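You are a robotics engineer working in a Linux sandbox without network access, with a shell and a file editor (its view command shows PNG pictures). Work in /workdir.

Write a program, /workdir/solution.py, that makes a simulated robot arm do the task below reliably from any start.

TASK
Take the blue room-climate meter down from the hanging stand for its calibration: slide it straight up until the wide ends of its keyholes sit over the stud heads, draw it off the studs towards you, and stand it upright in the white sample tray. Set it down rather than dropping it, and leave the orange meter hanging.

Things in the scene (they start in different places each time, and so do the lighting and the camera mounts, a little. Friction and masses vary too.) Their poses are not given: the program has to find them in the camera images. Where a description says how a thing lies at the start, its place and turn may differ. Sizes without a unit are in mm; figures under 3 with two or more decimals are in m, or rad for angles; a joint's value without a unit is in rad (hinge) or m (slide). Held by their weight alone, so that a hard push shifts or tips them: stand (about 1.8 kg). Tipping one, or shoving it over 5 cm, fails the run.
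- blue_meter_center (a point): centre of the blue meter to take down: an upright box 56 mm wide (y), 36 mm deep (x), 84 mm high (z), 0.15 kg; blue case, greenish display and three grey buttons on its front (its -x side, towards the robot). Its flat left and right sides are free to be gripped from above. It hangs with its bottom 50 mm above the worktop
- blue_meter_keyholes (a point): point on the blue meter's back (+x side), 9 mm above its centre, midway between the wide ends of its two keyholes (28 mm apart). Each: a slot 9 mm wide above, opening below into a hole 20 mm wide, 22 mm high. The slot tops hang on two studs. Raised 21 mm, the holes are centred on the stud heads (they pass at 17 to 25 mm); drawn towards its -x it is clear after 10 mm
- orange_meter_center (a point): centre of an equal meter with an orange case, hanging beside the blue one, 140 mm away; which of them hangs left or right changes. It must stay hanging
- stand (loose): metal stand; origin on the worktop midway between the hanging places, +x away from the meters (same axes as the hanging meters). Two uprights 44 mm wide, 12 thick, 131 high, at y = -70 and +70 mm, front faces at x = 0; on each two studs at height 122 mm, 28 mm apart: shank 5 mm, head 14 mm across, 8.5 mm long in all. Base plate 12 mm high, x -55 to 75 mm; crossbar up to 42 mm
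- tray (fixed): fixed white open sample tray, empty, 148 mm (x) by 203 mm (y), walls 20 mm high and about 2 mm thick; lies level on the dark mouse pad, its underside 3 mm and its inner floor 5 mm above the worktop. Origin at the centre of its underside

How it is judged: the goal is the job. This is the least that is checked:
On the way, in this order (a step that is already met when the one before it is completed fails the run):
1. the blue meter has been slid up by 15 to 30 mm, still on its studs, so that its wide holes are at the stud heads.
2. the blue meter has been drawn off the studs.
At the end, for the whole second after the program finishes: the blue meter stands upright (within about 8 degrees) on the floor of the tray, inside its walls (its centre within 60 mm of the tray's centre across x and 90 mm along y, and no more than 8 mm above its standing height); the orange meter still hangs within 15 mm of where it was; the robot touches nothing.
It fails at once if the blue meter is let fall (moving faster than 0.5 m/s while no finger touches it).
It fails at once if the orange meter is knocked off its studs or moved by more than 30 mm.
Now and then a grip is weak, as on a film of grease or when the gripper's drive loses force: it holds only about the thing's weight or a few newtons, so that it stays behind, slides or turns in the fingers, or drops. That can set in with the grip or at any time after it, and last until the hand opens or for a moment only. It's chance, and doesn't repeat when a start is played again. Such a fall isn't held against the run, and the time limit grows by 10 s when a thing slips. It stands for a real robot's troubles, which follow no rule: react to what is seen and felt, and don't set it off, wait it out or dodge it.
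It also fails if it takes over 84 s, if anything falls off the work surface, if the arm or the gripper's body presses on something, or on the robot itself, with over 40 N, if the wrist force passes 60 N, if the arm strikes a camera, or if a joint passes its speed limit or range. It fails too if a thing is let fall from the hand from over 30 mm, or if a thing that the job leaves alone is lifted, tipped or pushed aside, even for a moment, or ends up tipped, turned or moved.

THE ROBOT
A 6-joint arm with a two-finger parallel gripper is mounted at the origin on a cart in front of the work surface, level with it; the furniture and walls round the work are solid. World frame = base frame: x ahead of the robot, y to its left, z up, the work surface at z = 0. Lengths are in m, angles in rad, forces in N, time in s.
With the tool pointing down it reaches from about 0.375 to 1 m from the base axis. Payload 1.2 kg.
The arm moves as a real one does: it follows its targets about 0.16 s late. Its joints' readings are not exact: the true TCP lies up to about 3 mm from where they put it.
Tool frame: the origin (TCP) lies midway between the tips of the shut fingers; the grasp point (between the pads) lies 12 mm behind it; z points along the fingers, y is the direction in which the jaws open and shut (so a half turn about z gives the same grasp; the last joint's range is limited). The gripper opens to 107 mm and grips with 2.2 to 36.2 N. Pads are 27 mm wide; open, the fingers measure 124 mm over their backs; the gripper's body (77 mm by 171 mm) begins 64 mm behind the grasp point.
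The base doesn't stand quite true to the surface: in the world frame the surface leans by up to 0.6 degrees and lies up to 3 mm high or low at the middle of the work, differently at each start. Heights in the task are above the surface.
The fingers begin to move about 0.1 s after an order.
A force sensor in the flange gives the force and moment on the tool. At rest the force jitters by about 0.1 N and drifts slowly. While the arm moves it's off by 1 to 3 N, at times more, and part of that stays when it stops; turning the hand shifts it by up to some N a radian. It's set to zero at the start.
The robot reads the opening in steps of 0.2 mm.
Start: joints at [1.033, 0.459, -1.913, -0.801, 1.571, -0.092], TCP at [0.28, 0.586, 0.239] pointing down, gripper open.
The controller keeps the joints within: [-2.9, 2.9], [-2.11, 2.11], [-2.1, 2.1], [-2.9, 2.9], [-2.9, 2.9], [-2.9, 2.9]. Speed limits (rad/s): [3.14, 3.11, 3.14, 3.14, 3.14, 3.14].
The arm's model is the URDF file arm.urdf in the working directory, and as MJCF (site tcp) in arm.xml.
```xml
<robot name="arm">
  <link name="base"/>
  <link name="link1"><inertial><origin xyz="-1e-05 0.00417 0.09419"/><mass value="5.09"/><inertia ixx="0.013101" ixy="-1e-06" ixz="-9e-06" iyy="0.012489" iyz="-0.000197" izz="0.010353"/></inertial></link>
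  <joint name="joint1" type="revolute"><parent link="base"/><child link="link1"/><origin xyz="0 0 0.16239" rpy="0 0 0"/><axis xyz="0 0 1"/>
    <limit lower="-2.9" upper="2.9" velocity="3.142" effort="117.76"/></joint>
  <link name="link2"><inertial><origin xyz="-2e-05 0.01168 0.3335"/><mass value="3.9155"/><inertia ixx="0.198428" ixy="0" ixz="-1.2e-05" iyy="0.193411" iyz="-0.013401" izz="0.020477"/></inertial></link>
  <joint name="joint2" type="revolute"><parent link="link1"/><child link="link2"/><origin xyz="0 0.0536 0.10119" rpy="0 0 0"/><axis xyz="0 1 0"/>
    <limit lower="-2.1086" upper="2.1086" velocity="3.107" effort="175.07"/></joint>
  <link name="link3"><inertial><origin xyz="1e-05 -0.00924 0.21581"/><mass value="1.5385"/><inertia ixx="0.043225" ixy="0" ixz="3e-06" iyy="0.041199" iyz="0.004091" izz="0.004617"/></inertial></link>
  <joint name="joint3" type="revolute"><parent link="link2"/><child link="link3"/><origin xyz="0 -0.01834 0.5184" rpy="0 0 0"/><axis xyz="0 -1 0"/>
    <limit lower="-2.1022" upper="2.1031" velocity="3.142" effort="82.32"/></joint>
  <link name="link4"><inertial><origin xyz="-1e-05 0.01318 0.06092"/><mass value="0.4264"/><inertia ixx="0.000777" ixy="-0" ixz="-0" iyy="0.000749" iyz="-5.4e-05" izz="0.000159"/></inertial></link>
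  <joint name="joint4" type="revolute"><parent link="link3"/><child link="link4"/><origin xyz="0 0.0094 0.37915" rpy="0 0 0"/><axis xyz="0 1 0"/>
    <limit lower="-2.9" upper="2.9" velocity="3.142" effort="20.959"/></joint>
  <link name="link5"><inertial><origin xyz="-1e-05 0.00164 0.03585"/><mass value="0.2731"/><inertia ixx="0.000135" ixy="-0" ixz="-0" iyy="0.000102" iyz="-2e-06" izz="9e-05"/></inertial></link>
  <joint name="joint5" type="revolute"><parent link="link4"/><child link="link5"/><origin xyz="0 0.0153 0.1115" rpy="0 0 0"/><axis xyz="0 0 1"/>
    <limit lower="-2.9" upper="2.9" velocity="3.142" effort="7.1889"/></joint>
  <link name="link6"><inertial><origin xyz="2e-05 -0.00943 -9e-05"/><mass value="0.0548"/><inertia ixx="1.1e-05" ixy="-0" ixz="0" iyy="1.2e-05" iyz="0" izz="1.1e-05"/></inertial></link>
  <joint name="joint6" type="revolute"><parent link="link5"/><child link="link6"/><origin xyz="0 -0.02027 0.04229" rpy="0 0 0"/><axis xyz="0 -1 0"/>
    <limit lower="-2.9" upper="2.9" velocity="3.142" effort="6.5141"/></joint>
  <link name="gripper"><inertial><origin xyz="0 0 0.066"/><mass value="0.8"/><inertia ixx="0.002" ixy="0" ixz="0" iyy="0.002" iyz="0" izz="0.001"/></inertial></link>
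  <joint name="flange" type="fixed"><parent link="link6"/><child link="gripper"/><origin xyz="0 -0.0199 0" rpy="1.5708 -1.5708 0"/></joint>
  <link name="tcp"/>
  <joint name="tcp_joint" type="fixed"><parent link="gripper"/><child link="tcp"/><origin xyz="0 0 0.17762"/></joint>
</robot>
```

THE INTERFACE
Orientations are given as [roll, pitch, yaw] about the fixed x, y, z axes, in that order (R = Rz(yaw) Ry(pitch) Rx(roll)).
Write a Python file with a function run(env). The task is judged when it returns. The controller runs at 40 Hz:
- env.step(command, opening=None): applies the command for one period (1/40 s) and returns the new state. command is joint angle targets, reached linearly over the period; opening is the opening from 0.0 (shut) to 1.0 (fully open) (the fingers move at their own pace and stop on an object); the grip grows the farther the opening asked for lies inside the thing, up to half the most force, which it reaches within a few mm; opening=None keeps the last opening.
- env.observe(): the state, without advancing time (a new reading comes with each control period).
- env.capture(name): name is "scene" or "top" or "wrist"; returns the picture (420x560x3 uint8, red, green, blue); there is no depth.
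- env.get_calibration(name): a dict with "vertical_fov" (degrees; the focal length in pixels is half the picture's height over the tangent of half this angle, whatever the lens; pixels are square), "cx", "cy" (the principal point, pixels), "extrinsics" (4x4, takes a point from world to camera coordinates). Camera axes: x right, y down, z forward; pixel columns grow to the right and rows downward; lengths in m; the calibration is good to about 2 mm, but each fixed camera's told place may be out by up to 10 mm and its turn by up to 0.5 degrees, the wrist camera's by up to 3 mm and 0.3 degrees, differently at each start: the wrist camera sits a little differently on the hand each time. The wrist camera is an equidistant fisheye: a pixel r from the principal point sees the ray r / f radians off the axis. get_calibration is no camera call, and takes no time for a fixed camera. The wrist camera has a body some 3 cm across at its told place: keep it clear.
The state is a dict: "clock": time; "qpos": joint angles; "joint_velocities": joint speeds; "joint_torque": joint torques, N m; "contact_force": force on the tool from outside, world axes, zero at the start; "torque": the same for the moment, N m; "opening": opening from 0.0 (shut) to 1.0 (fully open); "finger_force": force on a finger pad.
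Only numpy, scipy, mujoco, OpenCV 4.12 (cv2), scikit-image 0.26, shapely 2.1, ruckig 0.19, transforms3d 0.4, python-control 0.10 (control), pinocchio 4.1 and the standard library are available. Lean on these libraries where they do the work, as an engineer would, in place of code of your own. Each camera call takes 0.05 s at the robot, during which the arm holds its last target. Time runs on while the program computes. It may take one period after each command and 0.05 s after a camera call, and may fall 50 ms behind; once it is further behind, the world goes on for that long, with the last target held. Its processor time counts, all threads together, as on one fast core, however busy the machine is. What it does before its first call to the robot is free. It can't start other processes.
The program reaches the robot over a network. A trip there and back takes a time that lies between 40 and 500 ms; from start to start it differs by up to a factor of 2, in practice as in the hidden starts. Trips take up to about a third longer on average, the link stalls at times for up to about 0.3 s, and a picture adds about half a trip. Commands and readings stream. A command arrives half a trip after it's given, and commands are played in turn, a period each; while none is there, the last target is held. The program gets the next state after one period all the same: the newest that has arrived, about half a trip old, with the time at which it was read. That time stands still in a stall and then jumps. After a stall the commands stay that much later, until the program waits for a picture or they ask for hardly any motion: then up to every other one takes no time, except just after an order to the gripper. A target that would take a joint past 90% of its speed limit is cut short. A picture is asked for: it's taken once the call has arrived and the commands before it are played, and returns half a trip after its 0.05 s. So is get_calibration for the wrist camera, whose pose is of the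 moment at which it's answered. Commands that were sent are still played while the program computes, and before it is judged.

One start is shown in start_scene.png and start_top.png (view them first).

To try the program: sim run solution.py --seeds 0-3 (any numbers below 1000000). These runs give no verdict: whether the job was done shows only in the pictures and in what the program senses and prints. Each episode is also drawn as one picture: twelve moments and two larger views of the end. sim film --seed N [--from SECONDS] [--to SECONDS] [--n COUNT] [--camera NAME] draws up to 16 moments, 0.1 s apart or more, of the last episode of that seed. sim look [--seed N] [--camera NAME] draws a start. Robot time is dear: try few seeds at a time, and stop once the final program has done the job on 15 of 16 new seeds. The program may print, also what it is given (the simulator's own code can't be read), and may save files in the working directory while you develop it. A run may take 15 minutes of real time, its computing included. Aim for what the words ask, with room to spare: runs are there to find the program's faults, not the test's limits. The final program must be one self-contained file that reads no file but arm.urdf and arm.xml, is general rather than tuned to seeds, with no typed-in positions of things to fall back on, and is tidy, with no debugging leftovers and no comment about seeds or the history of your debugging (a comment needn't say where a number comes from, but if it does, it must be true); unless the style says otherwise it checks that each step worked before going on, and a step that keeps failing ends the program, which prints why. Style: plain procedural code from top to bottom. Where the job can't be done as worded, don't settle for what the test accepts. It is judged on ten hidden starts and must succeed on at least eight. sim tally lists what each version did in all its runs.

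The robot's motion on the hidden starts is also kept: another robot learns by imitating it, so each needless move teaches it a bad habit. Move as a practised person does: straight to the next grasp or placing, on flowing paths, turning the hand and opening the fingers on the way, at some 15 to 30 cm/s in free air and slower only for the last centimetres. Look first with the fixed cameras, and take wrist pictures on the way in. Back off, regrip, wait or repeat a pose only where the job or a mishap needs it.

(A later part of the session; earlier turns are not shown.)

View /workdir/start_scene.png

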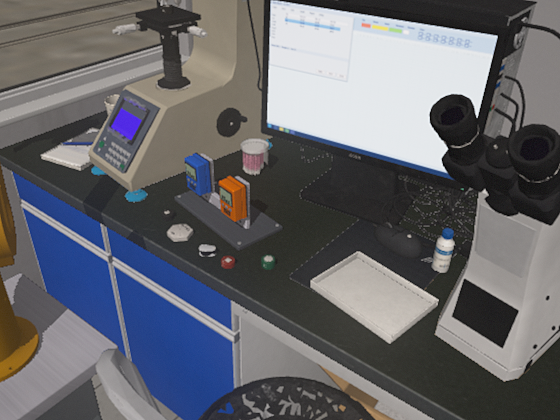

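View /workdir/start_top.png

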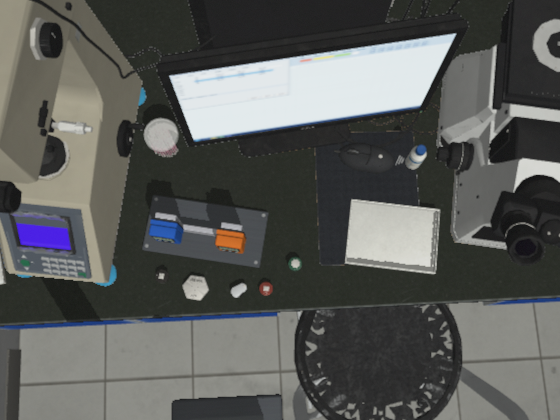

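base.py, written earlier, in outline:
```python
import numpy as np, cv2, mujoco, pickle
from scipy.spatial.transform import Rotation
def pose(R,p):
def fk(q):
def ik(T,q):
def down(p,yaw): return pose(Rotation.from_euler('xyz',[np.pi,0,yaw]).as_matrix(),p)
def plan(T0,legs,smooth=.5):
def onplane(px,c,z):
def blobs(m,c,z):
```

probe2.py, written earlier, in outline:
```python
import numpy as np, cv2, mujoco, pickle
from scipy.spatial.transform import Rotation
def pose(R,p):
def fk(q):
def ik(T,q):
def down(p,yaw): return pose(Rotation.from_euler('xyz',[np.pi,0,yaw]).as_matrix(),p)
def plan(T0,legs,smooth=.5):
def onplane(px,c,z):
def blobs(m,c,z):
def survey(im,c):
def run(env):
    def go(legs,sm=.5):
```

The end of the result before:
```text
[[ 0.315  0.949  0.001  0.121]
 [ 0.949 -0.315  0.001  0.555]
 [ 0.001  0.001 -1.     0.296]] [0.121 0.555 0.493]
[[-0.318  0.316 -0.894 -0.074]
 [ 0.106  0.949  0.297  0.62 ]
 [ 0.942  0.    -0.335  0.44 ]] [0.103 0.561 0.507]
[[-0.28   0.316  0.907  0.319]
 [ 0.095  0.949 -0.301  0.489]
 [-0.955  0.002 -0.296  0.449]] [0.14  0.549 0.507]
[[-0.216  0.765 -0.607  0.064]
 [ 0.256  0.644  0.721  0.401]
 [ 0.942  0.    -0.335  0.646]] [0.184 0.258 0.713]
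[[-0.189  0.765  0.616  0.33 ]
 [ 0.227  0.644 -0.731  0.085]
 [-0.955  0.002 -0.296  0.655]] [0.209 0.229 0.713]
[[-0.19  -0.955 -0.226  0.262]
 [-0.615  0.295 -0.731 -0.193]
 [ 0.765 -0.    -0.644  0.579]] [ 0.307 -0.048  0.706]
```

```bash
cd /workdir; cat base.py > probe3.py; cat >> probe3.py <<'E'
def run(env):
    L={'pics':[]};q=env.observe()['qpos'].copy()
    for n in('top','scene'):L[n]=env.capture(n);L[n+'_cal']=env.get_calibration(n)
    for g,n in [([1.3,.2,-2.05,-.68,1.57,.8],40),([1.3,.2,-2.05,-.68,0,1.57],60),([1.4,-.5,-2.05,.02,.1,1.57],60),([.6,-.5,-2.05,.02,.3,1.57],50)]:
        g=np.array(g)
        for i in range(n+12):
            s=min(1,(i+1)/n);env.step(q+(g-q)*s*s*(3-2*s))
        q=g;L['pics'].append((env.capture('wrist'),env.get_calibration('wrist')))
    pickle.dump(L,open('data/explore.pkl','wb'))
E
sim run probe3.py --seeds 0; python3 -c "
import pickle,cv2,numpy as np
L=pickle.load(open('data/explore.pkl','rb'));I=[p[0] for p in L['pics'][1:]]+[L['top']]
cv2.imwrite('m.png',cv2.resize(np.vstack([np.hstack(I[:2]),np.hstack(I[2:])]),None,fx=1.5,fy=1.5)[...,::-1])"
```

View /workdir/m.png

```text
seed 0: ran (12.59 s)
  peaks (forces smoothed over 0.04 s; joint_speed as a share of its limit): {'wrist_N': 1.03, 'joint_speed': 0.49}
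seed 0 drawn, picture: /workdir/pics/film_19_0.png
1 run
```

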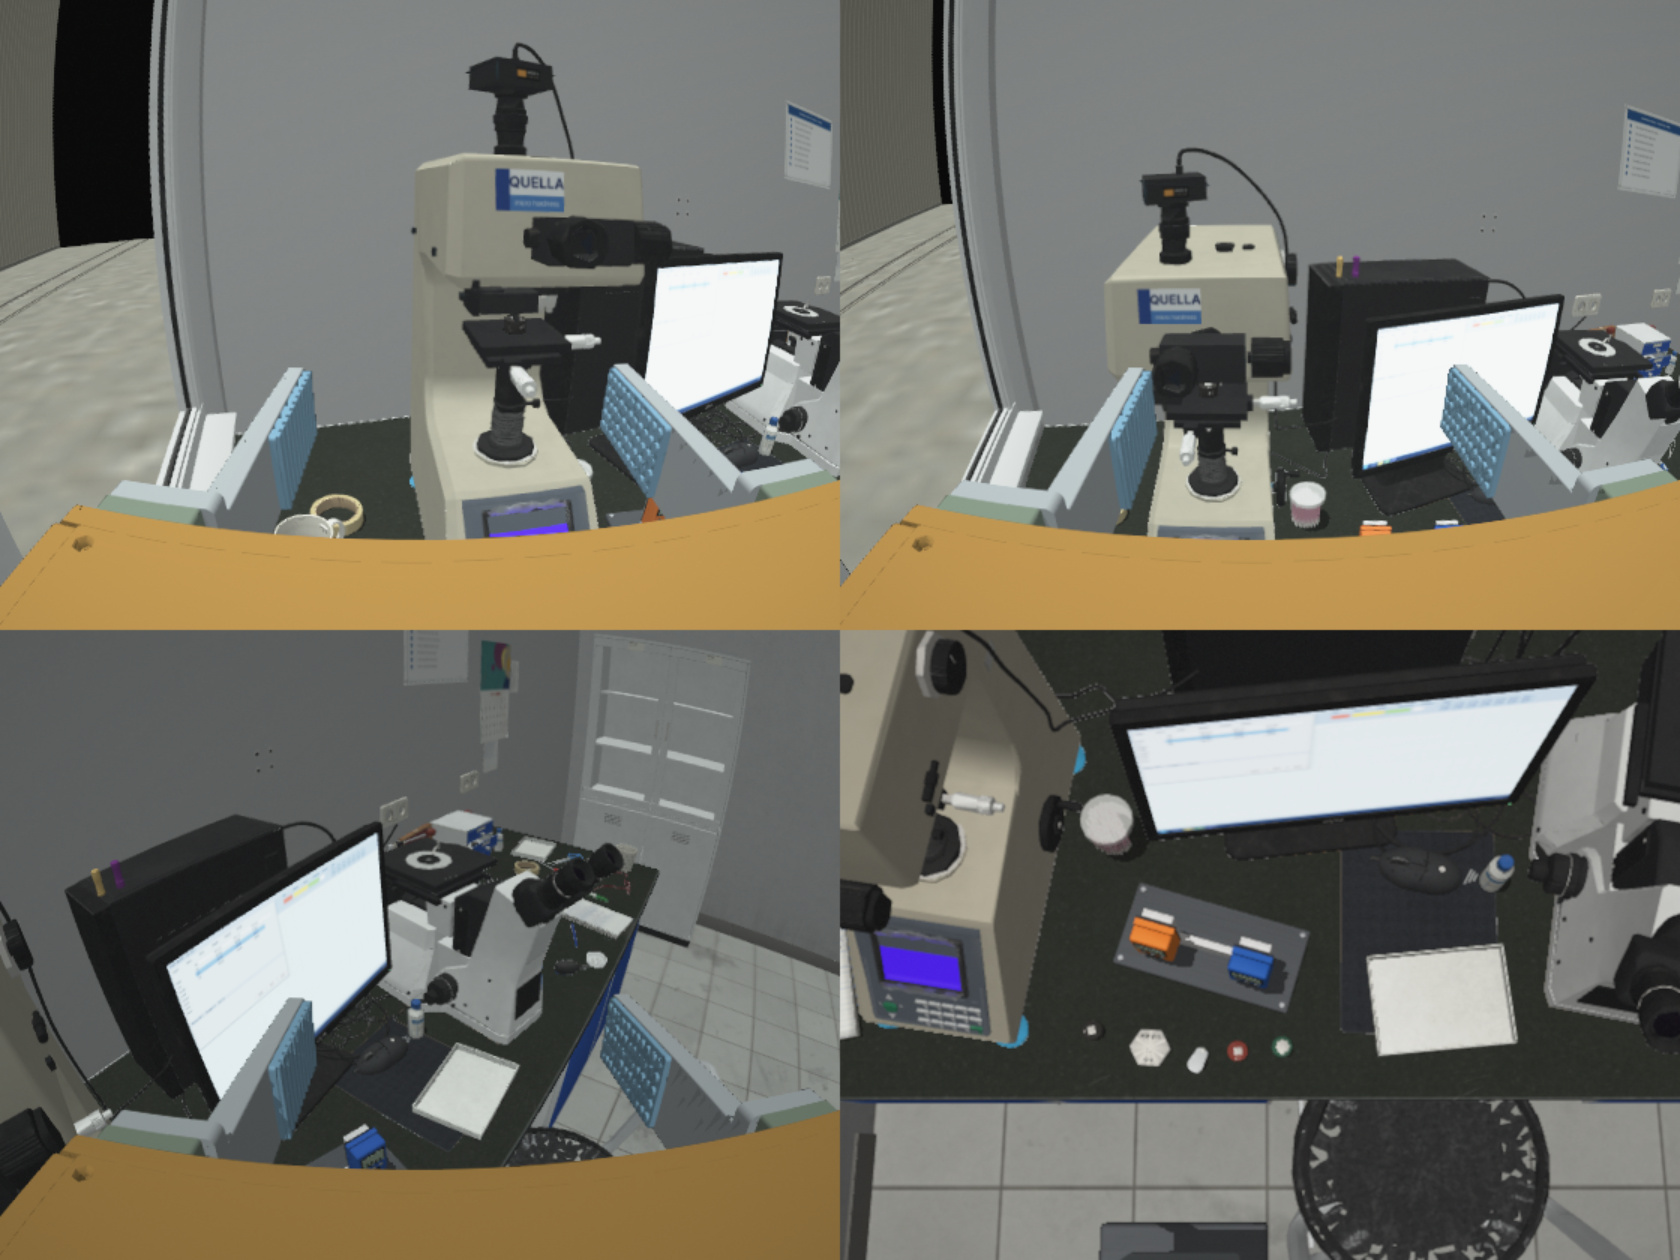

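```bash
cd /workdir; cat > v6.py <<'E'
exec(open('v.py').read().split("for n in('top'")[0])
from base import *
L=pickle.load(open('data/explore.pkl','rb'));C=[p[1] for p in L['pics'][1:]]+[L['top_cal']]
def ray(u,v):
    i=int(u>=840)+2*int(v>=630);c=C[i];f=210/np.tan(np.radians(c['vertical_fov'])/2);T=np.linalg.inv(c['extrinsics'])
    x=np.array([(u%840)/1.5-c['cx'],(v%630)/1.5-c['cy']])/f;r=np.linalg.norm(x)
    d=T[:3,:3]@(np.r_[x,1]/np.hypot(r,1) if i==3 else np.r_[x/r*np.sin(r),np.cos(r)]);return T[:3,3],d
def tri(*px):
    R=[ray(*p) for p in px];A=[np.eye(3)-np.outer(d,d) for o,d in R];p=np.linalg.solve(sum(A),sum(a@o for a,(o,d) in zip(A,R)));return p,np.hypot(*p[:2]).round(3),max(np.linalg.norm(a@(p-o)) for a,(o,d) in zip(A,R)).round(3)
for k,px in dict(eye=[(588,243),(1173,372)],knob=[(668,240),(1288,356),(888,908)],micF=[(530,396),(1186,461)],micR=[(598,341),(1295,403),(1002,807)],stageFR=[(568,335),(1246,418)],panelTR=[(586,482),(1272,524),(992,920)],monBL=[(1364,468),(1157,832)],monTL=[(657,268),(1379,331),(167,967),(1128,730)],monTR=[(779,261),(1556,304),(380,835),(1575,683)],monBR=[(386,968),(1511,795)],mscope=[(577,876),(1662,1022)],headBR=[(645,283),(918,885)]).items():print(k,*tri(*px))
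for d in D:
    h=cv2.cvtColor(d['top'],cv2.COLOR_RGB2HSV);k=max(cv2.findContours(cv2.inRange(h,(0,0,170),(180,70,255))[:160,150:480],0,1)[0],key=cv2.contourArea)[:,0]+[150,0]
    p=k[np.argmax(k[:,1]-.3*k[:,0])];print(onplane(p,d['top_cal'],.175))
E
python3 v6.py
```

```text
eye [0.49   0.3029 0.5589] 0.576 0.002
knob [0.5335 0.1709 0.5515] 0.56 0.007
micF [0.5731 0.2995 0.3776] 0.647 0.0
micR [0.6986 0.1203 0.3785] 0.709 0.005
stageFR [0.6257 0.2145 0.4143] 0.661 0.009
panelTR [0.6084 0.1745 0.204 ] 0.633 0.009
monBL [ 0.7383 -0.0329  0.1795] 0.739 0.006
monTL [ 0.7469 -0.0329  0.4697] 0.748 0.005
monTR [ 0.7968 -0.5031  0.467 ] 0.942 0.01
monBR [ 0.801  -0.5188  0.1471] 0.954 0.003
mscope [ 0.438  -0.5673  0.4536] 0.717 0.005
headBR [0.5718 0.1612 0.5007] 0.594 0.006
[[ 0.7326 -0.0142  0.175 ]]
[[ 0.7505 -0.025   0.175 ]]
[[ 0.748  -0.0272  0.175 ]]
[[ 0.7373 -0.0336  0.175 ]]
[[ 0.7306 -0.0266  0.175 ]]
[[ 0.7401 -0.0285  0.175 ]]
[[ 0.7368 -0.0304  0.175 ]]
[[ 0.7409 -0.0269  0.175 ]]
[[ 0.7504 -0.0245  0.175 ]]
[[ 0.7411 -0.0242  0.175 ]]
[[ 0.7417 -0.0295  0.175 ]]
[[ 0.7241 -0.0282  0.175 ]]
```

```bash
cd /workdir; cat base.py > probe2.py; cat >> probe2.py <<'E'
def hand(p,yaw,pitch):
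    R=Rotation.from_euler('xyz',[np.pi,pitch,yaw]).as_matrix();return pose(R,np.array(p)+.012*R[:,2])
def solve(p,yaw,pitch):
    az=np.arctan2(p[1],p[0])
    while True:
        q=ik(hand(p,yaw,pitch),np.array([az,.5,-1.9,-.8,1.57,0]))
        if q[2]>-2.06:return q,pitch
        pitch+=.01
def jplan(q0,legs,smooth):
    t=[0];x=[q0]
    for q,v in legs:
        t.append(t[-1]+max(np.linalg.norm(fk(q)[:3,3]-fk(x[-1])[:3,3])/v,np.abs(q-x[-1]).max()/1.));x.append(q)
    n=int(smooth/DT);w=np.hanning(n+2)[1:-1];w/=w.sum();ts=np.arange(-(n-2)*DT,t[-1]+n*DT,DT)
    return np.array([np.convolve(np.interp(ts,t,c),w,'valid') for c in np.array(x).T]).T
def run(env):
    L={'log':[],'pics':[]}
    im=env.capture('top');c=env.get_calibration('top');wc=env.get_calibration('wrist')
    L.update(top=im,top_cal=c,wrist_cal=wc)
    b,yaw,tr,_=survey(im,c);S={'q':env.observe()['qpos'].copy()};L['q0']=S['q'].copy();L['est']=b,yaw,tr
    def go(legs,sm=.5):
        for q in jplan(S['q'],legs,sm):
            S['q']=q;L['log'].append((S['q'],env.step(S['q'])))
    def pic():
        for _ in range(10):L['log'].append((S['q'],env.step(S['q'])))
        L['pics'].append((env.capture('wrist'),env.observe()))
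    _,p=solve([b[0]-.03,b[1],.1],yaw,-.2)
    v=solve([.40,.18,.23],.35,.55);h=solve([b[0]-.01,b[1],.19],yaw,p);print(b,yaw,p,v,h)
    go([(v[0],.3),(h[0],.25)],.7);pic()
    go([(solve([b[0]-.01,b[1],.17],yaw,p)[0],.1)]);pic()
    pickle.dump(L,open('data/h_%d.pkl'%int(im.astype(int).sum()),'wb'))
E
cat > v7.py <<'E'
from probe2 import *
np.set_printoptions(precision=3,suppress=True)
q0=np.array([1.033, 0.459, -1.913, -0.801, 1.571, -0.092])
v=solve([.40,.18,.23],.35,.55);h=solve([.56,-.15,.19],-.3,.3);print(v,h)
for q in jplan(q0,[(v[0],.3),(h[0],.25)],.7)[::8]:
    T=fk(q);print(q,T[:3,3],'cam',(T@[.077,-.015,-.158,1])[:3],'wr',DATA.xpos[6])
E
python3 v7.py
```

```text
(array([ 0.299,  0.311, -2.054, -0.195,  1.542, -0.042]), 0.6000000000000001) (array([-0.359,  0.492, -1.944, -0.565,  1.553, -0.056]), 0.3)
[ 1.033  0.459 -1.913 -0.801  1.571 -0.092] [0.28  0.587 0.238] cam [0.3   0.663 0.396] wr [0.28  0.587 0.436]
[ 1.025  0.457 -1.915 -0.794  1.571 -0.091] [0.284 0.582 0.238] cam [0.305 0.659 0.395] wr [0.284 0.584 0.435]
[ 0.973  0.447 -1.925 -0.751  1.569 -0.088] [0.306 0.555 0.234] cam [0.334 0.636 0.388] wr [0.311 0.563 0.431]
[ 0.878  0.428 -1.943 -0.673  1.565 -0.081] [0.341 0.502 0.228] cam [0.385 0.589 0.375] wr [0.356 0.522 0.424]
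[ 0.774  0.407 -1.963 -0.587  1.561 -0.074] [0.37  0.443 0.223] cam [0.431 0.533 0.361] wr [0.399 0.473 0.416]
[ 0.67   0.386 -1.983 -0.501  1.557 -0.067] [0.39  0.382 0.219] cam [0.469 0.473 0.348] wr [0.434 0.42  0.408]
[ 0.567  0.365 -2.003 -0.416  1.553 -0.06 ] [0.402 0.322 0.217] cam [0.499 0.41  0.335] wr [0.462 0.364 0.401]
[ 0.463  0.344 -2.023 -0.33   1.549 -0.053] [0.405 0.264 0.217] cam [0.519 0.346 0.324] wr [0.482 0.307 0.394]
[ 0.36   0.326 -2.04  -0.253  1.545 -0.047] [0.403 0.21  0.218] cam [0.532 0.283 0.314] wr [0.496 0.25  0.387]
[ 0.263  0.326 -2.044 -0.23   1.543 -0.044] [0.413 0.167 0.217] cam [0.551 0.228 0.308] wr [0.515 0.2   0.383]
[ 0.172  0.346 -2.033 -0.267  1.544 -0.045] [0.441 0.132 0.211] cam [0.582 0.179 0.307] wr [0.541 0.154 0.381]
[ 0.082  0.371 -2.018 -0.317  1.546 -0.047] [0.471 0.094 0.205] cam [0.611 0.128 0.307] wr [0.565 0.106 0.379]
[-0.007  0.395 -2.003 -0.367  1.547 -0.049] [0.498 0.051 0.2  ] cam [0.636 0.073 0.307] wr [0.585 0.055 0.377]
[-0.097  0.42  -1.988 -0.418  1.549 -0.051] [0.52  0.005 0.194] cam [0.655 0.014 0.307] wr [0.6   0.002 0.374]
[-0.186  0.444 -1.973 -0.468  1.55  -0.053] [ 0.538 -0.045  0.189] cam [ 0.668 -0.047  0.307] wr [ 0.61  -0.054  0.372]
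[-0.274  0.469 -1.958 -0.518  1.552 -0.055] [ 0.55  -0.097  0.183] cam [ 0.675 -0.109  0.307] wr [ 0.614 -0.111  0.37 ]
[-0.339  0.486 -1.947 -0.554  1.553 -0.056] [ 0.555 -0.136  0.18 ] cam [ 0.676 -0.155  0.307] wr [ 0.613 -0.153  0.368]
[-0.358  0.492 -1.944 -0.565  1.553 -0.056] [ 0.557 -0.149  0.179] cam [ 0.676 -0.17   0.307] wr [ 0.612 -0.166  0.367]
```

```bash
cd /workdir; sed -i 's/\[.40,.18,.23\],.35,.55/[.39,.16,.225],.3,.6/' probe2.py; sim run probe2.py --seeds 1; sim run probe2.py --seeds 2,8,10; python3 -c "
import pickle,cv2,numpy as np,glob
Ls=[pickle.load(open(f,'rb')) for f in sorted(glob.glob('data/h_*'))];I=[L['pics'][0][0] for L in Ls]
cv2.imwrite('m.png',cv2.resize(np.vstack([np.hstack(I[:2]),np.hstack(I[2:])]),None,fx=1.7,fy=1.7,interpolation=cv2.INTER_CUBIC)[...,::-1])
np.set_printoptions(precision=4,suppress=True)
for L in Ls:
  for q,s in L['log'][::25]+L['log'][-1:]:print(round(s['clock'],2),s['qpos']-q,s['contact_force'])
"
```

View /workdir/m.png

```text
seed 1: ran (7.67 s)
  peaks (forces smoothed over 0.04 s; joint_speed as a share of its limit): {'wrist_N': 0.77, 'joint_speed': 0.17}
  printed:
    [0.50655019 0.072966  ] 0.2673407548941774 0.6100000000000004 (array([ 0.25911047,  0.3197527 , -2.05848659, -0.13784926,  1.54540664,
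           -0.03206179]), 0.67) (array([ 0.07196533,  0.46865952, -1.93470318, -0.23155608,  1.45934903,
           -0.1608117 ]), 0.6100000000000004)
seed 1 drawn, picture: /workdir/pics/film_20_1.png
1 run
seed 2: ran (7.47 s)
  peaks (forces smoothed over 0.04 s; joint_speed as a share of its limit): {'wrist_N': 0.78, 'joint_speed': 0.19}
  printed:
    [0.62565655 0.05821472] -0.2758971518894527 0.16000000000000003 (array([ 0.25911047,  0.3197527 , -2.05848659, -0.13784926,  1.54540664,
           -0.03206179]), 0.67) (array([-0.01650735,  0.5207422 , -1.94753115, -0.74274216,  1.61166781,
            0.25621695]), 0.16000000000000003)
seed 8: ran (7.78 s)
  peaks (forces smoothed over 0.04 s; joint_speed as a share of its limit): {'wrist_N': 1.49, 'joint_speed': 0.17}
  printed:
    [ 0.54693121 -0.15750533] 0.16823863918885149 0.42000000000000026 (array([ 0.25911047,  0.3197527 , -2.05848659, -0.13784926,  1.54540664,
           -0.03206179]), 0.67) (array([-0.32190786,  0.48736483, -1.94346144, -0.4847122 ,  1.37764125,
           -0.45336398]), 0.42000000000000026)
seed 10: ran (7.29 s)
  peaks (forces smoothed over 0.04 s; joint_speed as a share of its limit): {'wrist_N': 0.81, 'joint_speed': 0.17}
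  printed:
    [ 0.55229664 -0.02714216] 0.1513324510545241 0.4600000000000003 (array([ 0.25911047,  0.3197527 , -2.05848659, -0.13784926,  1.54540664,
           -0.03206179]), 0.67) (array([-0.11603284,  0.47875459, -1.93465062, -0.39684214,  1.45323545,
           -0.24069584]), 0.4600000000000003)
seed 2 drawn, picture: /workdir/pics/film_23_2.png
seed 8 drawn, picture: /workdir/pics/film_23_8.png
seed 10 drawn, picture: /workdir/pics/film_23_10.png
3 run
0.62 [ 0.  0.  0. -0.  0.  0.] [ 0.1326  0.0963 -0.0327]
1.23 [ 0.1669  0.0308  0.0314 -0.1426  0.0057 -0.0132] [-0.0382  0.2726 -0.5119]
1.88 [ 0.2703  0.0489  0.0509 -0.2321  0.0088 -0.0212] [-0.6716  2.1874 -0.5765]
2.5 [ 0.2577  0.0189  0.0249 -0.1507  0.0182  0.0088] [1.3725 1.8273 1.9078]
3.13 [ 0.1975 -0.0857 -0.0655  0.1332  0.0481  0.109 ] [-0.4174  0.3498  0.0741]
3.76 [ 0.0564 -0.0264 -0.0205  0.0418  0.0142  0.0332] [2.7592 1.1408 3.4261]
4.8 [ 0.0001 -0.0245  0.0141  0.0386  0.     -0.    ] [0.3044 2.172  0.3738]
5.34 [-0.     -0.0194  0.0112  0.0287  0.      0.    ] [1.1678 2.0342 1.0493]
0.96 [ 0.0001 -0.      0.     -0.     -0.      0.    ] [-0.0502  0.2049 -0.0005]
1.62 [ 0.1709  0.0306  0.0321 -0.1462  0.0056 -0.0133] [-0.2185  0.6013  0.083 ]
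2.23 [ 0.3184  0.0571  0.0599 -0.2729  0.0105 -0.025 ] [ 2.3336  1.2395 -0.5461]
2.87 [ 0.2905  0.0138  0.0214 -0.1965  0.0263  0.0072] [-0.8268  1.7681  0.6499]
3.44 [ 0.1647 -0.1212 -0.0983  0.0615  0.0695  0.1026] [-2.0387 -0.5741  2.9352]
4.76 [ 0.0002 -0.0037  0.0021  0.0058  0.      0.    ] [-2.5504  0.062   0.6905]
5.42 [-0.     -0.0225  0.0139  0.0346  0.      0.    ] [-2.1628 -0.4344  0.9657]
5.5 [ 0.     -0.0147  0.0091  0.0231  0.      0.    ] [-2.3681 -0.5618  1.2232]
0.69 [ 0. -0.  0. -0. -0. -0.] [ 0.0924  0.097  -0.072 ]
1.32 [ 0.1668  0.0308  0.0315 -0.142   0.0056 -0.0131] [-0.7428 -0.132  -0.3118]
1.94 [ 0.2615  0.0476  0.0493 -0.2247  0.0086 -0.0206] [-2.3238 -0.2306 -0.5165]
2.58 [ 0.2222  0.0109  0.0229 -0.0925 -0.0016 -0.0489] [-0.7759 -0.3126  0.1396]
3.19 [ 0.1349 -0.1005 -0.055   0.2929 -0.0327 -0.1403] [-2.3542 -2.0765 -0.1335]
3.77 [ 0.0548 -0.0429 -0.0239  0.1254 -0.0143 -0.0592] [-3.7608 -0.3506  0.5829]
4.95 [ 0.0001 -0.0208  0.0098  0.0306 -0.     -0.    ] [-2.5226 -1.1891  0.5417]
5.5 [ 0.     -0.0066  0.0036  0.0115  0.      0.    ] [-4.0514 -1.8286 -0.0382]
0.66 [-0.  0.  0. -0. -0. -0.] [ 0.108   0.0985 -0.1238]
1.28 [ 0.1592  0.0285  0.03   -0.135   0.0056 -0.0125] [0.6606 1.2269 0.4524]
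1.91 [ 0.2351  0.0422  0.0444 -0.2022  0.0077 -0.0185] [-0.2315  2.4741  1.1137]
2.52 [ 0.2378  0.0192  0.0259 -0.1352  0.02    0.0206] [-0.4443  4.402   2.8026]
3.16 [ 0.2653 -0.0725 -0.0484  0.1395  0.073   0.1814] [-0.1882  8.1933  3.9019]
3.77 [ 0.2538 -0.0746 -0.0512  0.1523  0.0731  0.1839] [-0.5288  6.1849  4.8252]
4.41 [ 0.0391 -0.0123 -0.0088  0.0249  0.0114  0.0292] [-1.6281  7.3739  3.8256]
5.55 [ 0.0001 -0.0296  0.017   0.0445 -0.      0.    ] [-1.3826  8.2376  3.4136]
5.88 [-0.     -0.0026  0.0021  0.0068 -0.      0.    ] [-2.195   7.574   3.0708]
```

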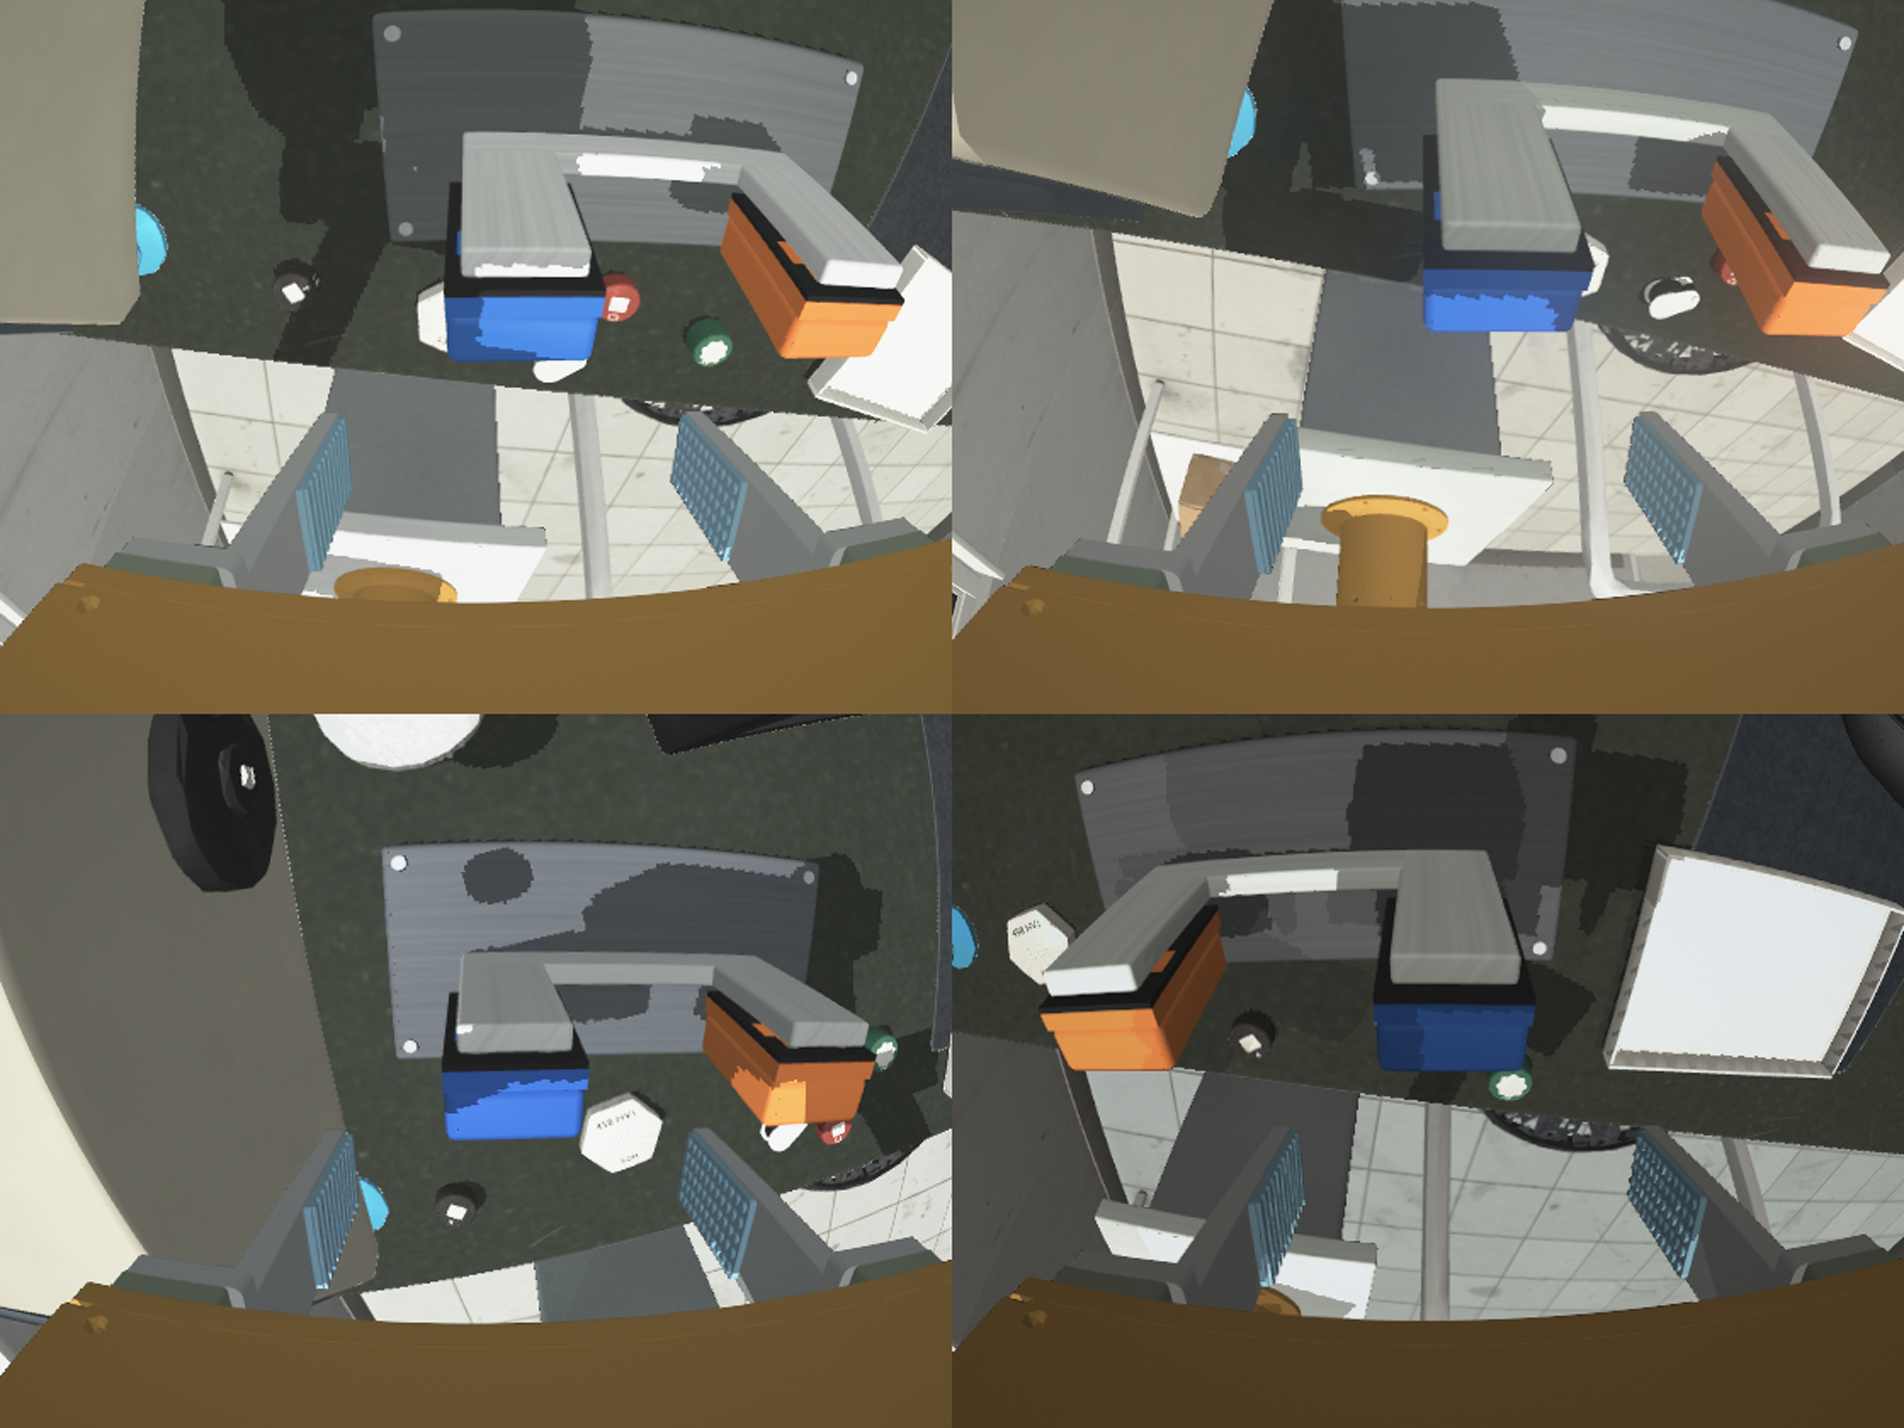

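```bash
cd /workdir; cat > v8.py <<'E'
from probe2 import *
import glob
np.set_printoptions(precision=4,suppress=True)
Ls=[pickle.load(open(f,'rb')) for f in sorted(glob.glob('data/h_*'))]
def proj(P,Tc,c):
    f=210/np.tan(np.radians(c['vertical_fov'])/2);X=(P-Tc[:3,3])@Tc[:3,:3];r=np.hypot(X[...,0],X[...,1]);return X[...,:2]*(f*np.arctan2(r,X[...,2])/r)[...,None]+[c['cx'],c['cy']]
out=[]
for L in Ls:
    M=np.linalg.inv(L['wrist_cal']['extrinsics']@fk(L['q0']));im,s=L['pics'][0];Tc=fk(s['qpos'])@M;b,yaw,_=L['est']
    print(s['joint_velocities'])
    X,Y=np.meshgrid(np.arange(.05,-.04,-.0002),np.arange(.19,-.19,-.0002),indexing='ij')
    P=np.stack([X,Y,0*X+.134],-1)@Rotation.from_euler('z',yaw).as_matrix().T+[*b,0]
    out.append(cv2.remap(im,proj(P,Tc,L['wrist_cal']).astype('f'),None,cv2.INTER_CUBIC))
cv2.imwrite('m.png',np.vstack(out)[...,::-1])
cv2.imwrite('m2.png',cv2.resize(np.vstack([Ls[0]['pics'][1][0][70:290,240:560],Ls[2]['pics'][1][0][130:350,180:500]]),None,fx=4,fy=4,interpolation=cv2.INTER_CUBIC)[...,::-1])
E
python3 v8.py
```

View /workdir/m.png

View /workdir/m2.png

```text
[-0.0023  0.0024  0.0005 -0.0009 -0.001  -0.0002]
[-0.0028  0.0025  0.0005 -0.0021 -0.0006 -0.0005]
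[ 0.0003  0.0034  0.0011 -0.004  -0.0004  0.0001]
[-0.0031  0.0024  0.0011  0.0018 -0.0001 -0.0006]
```

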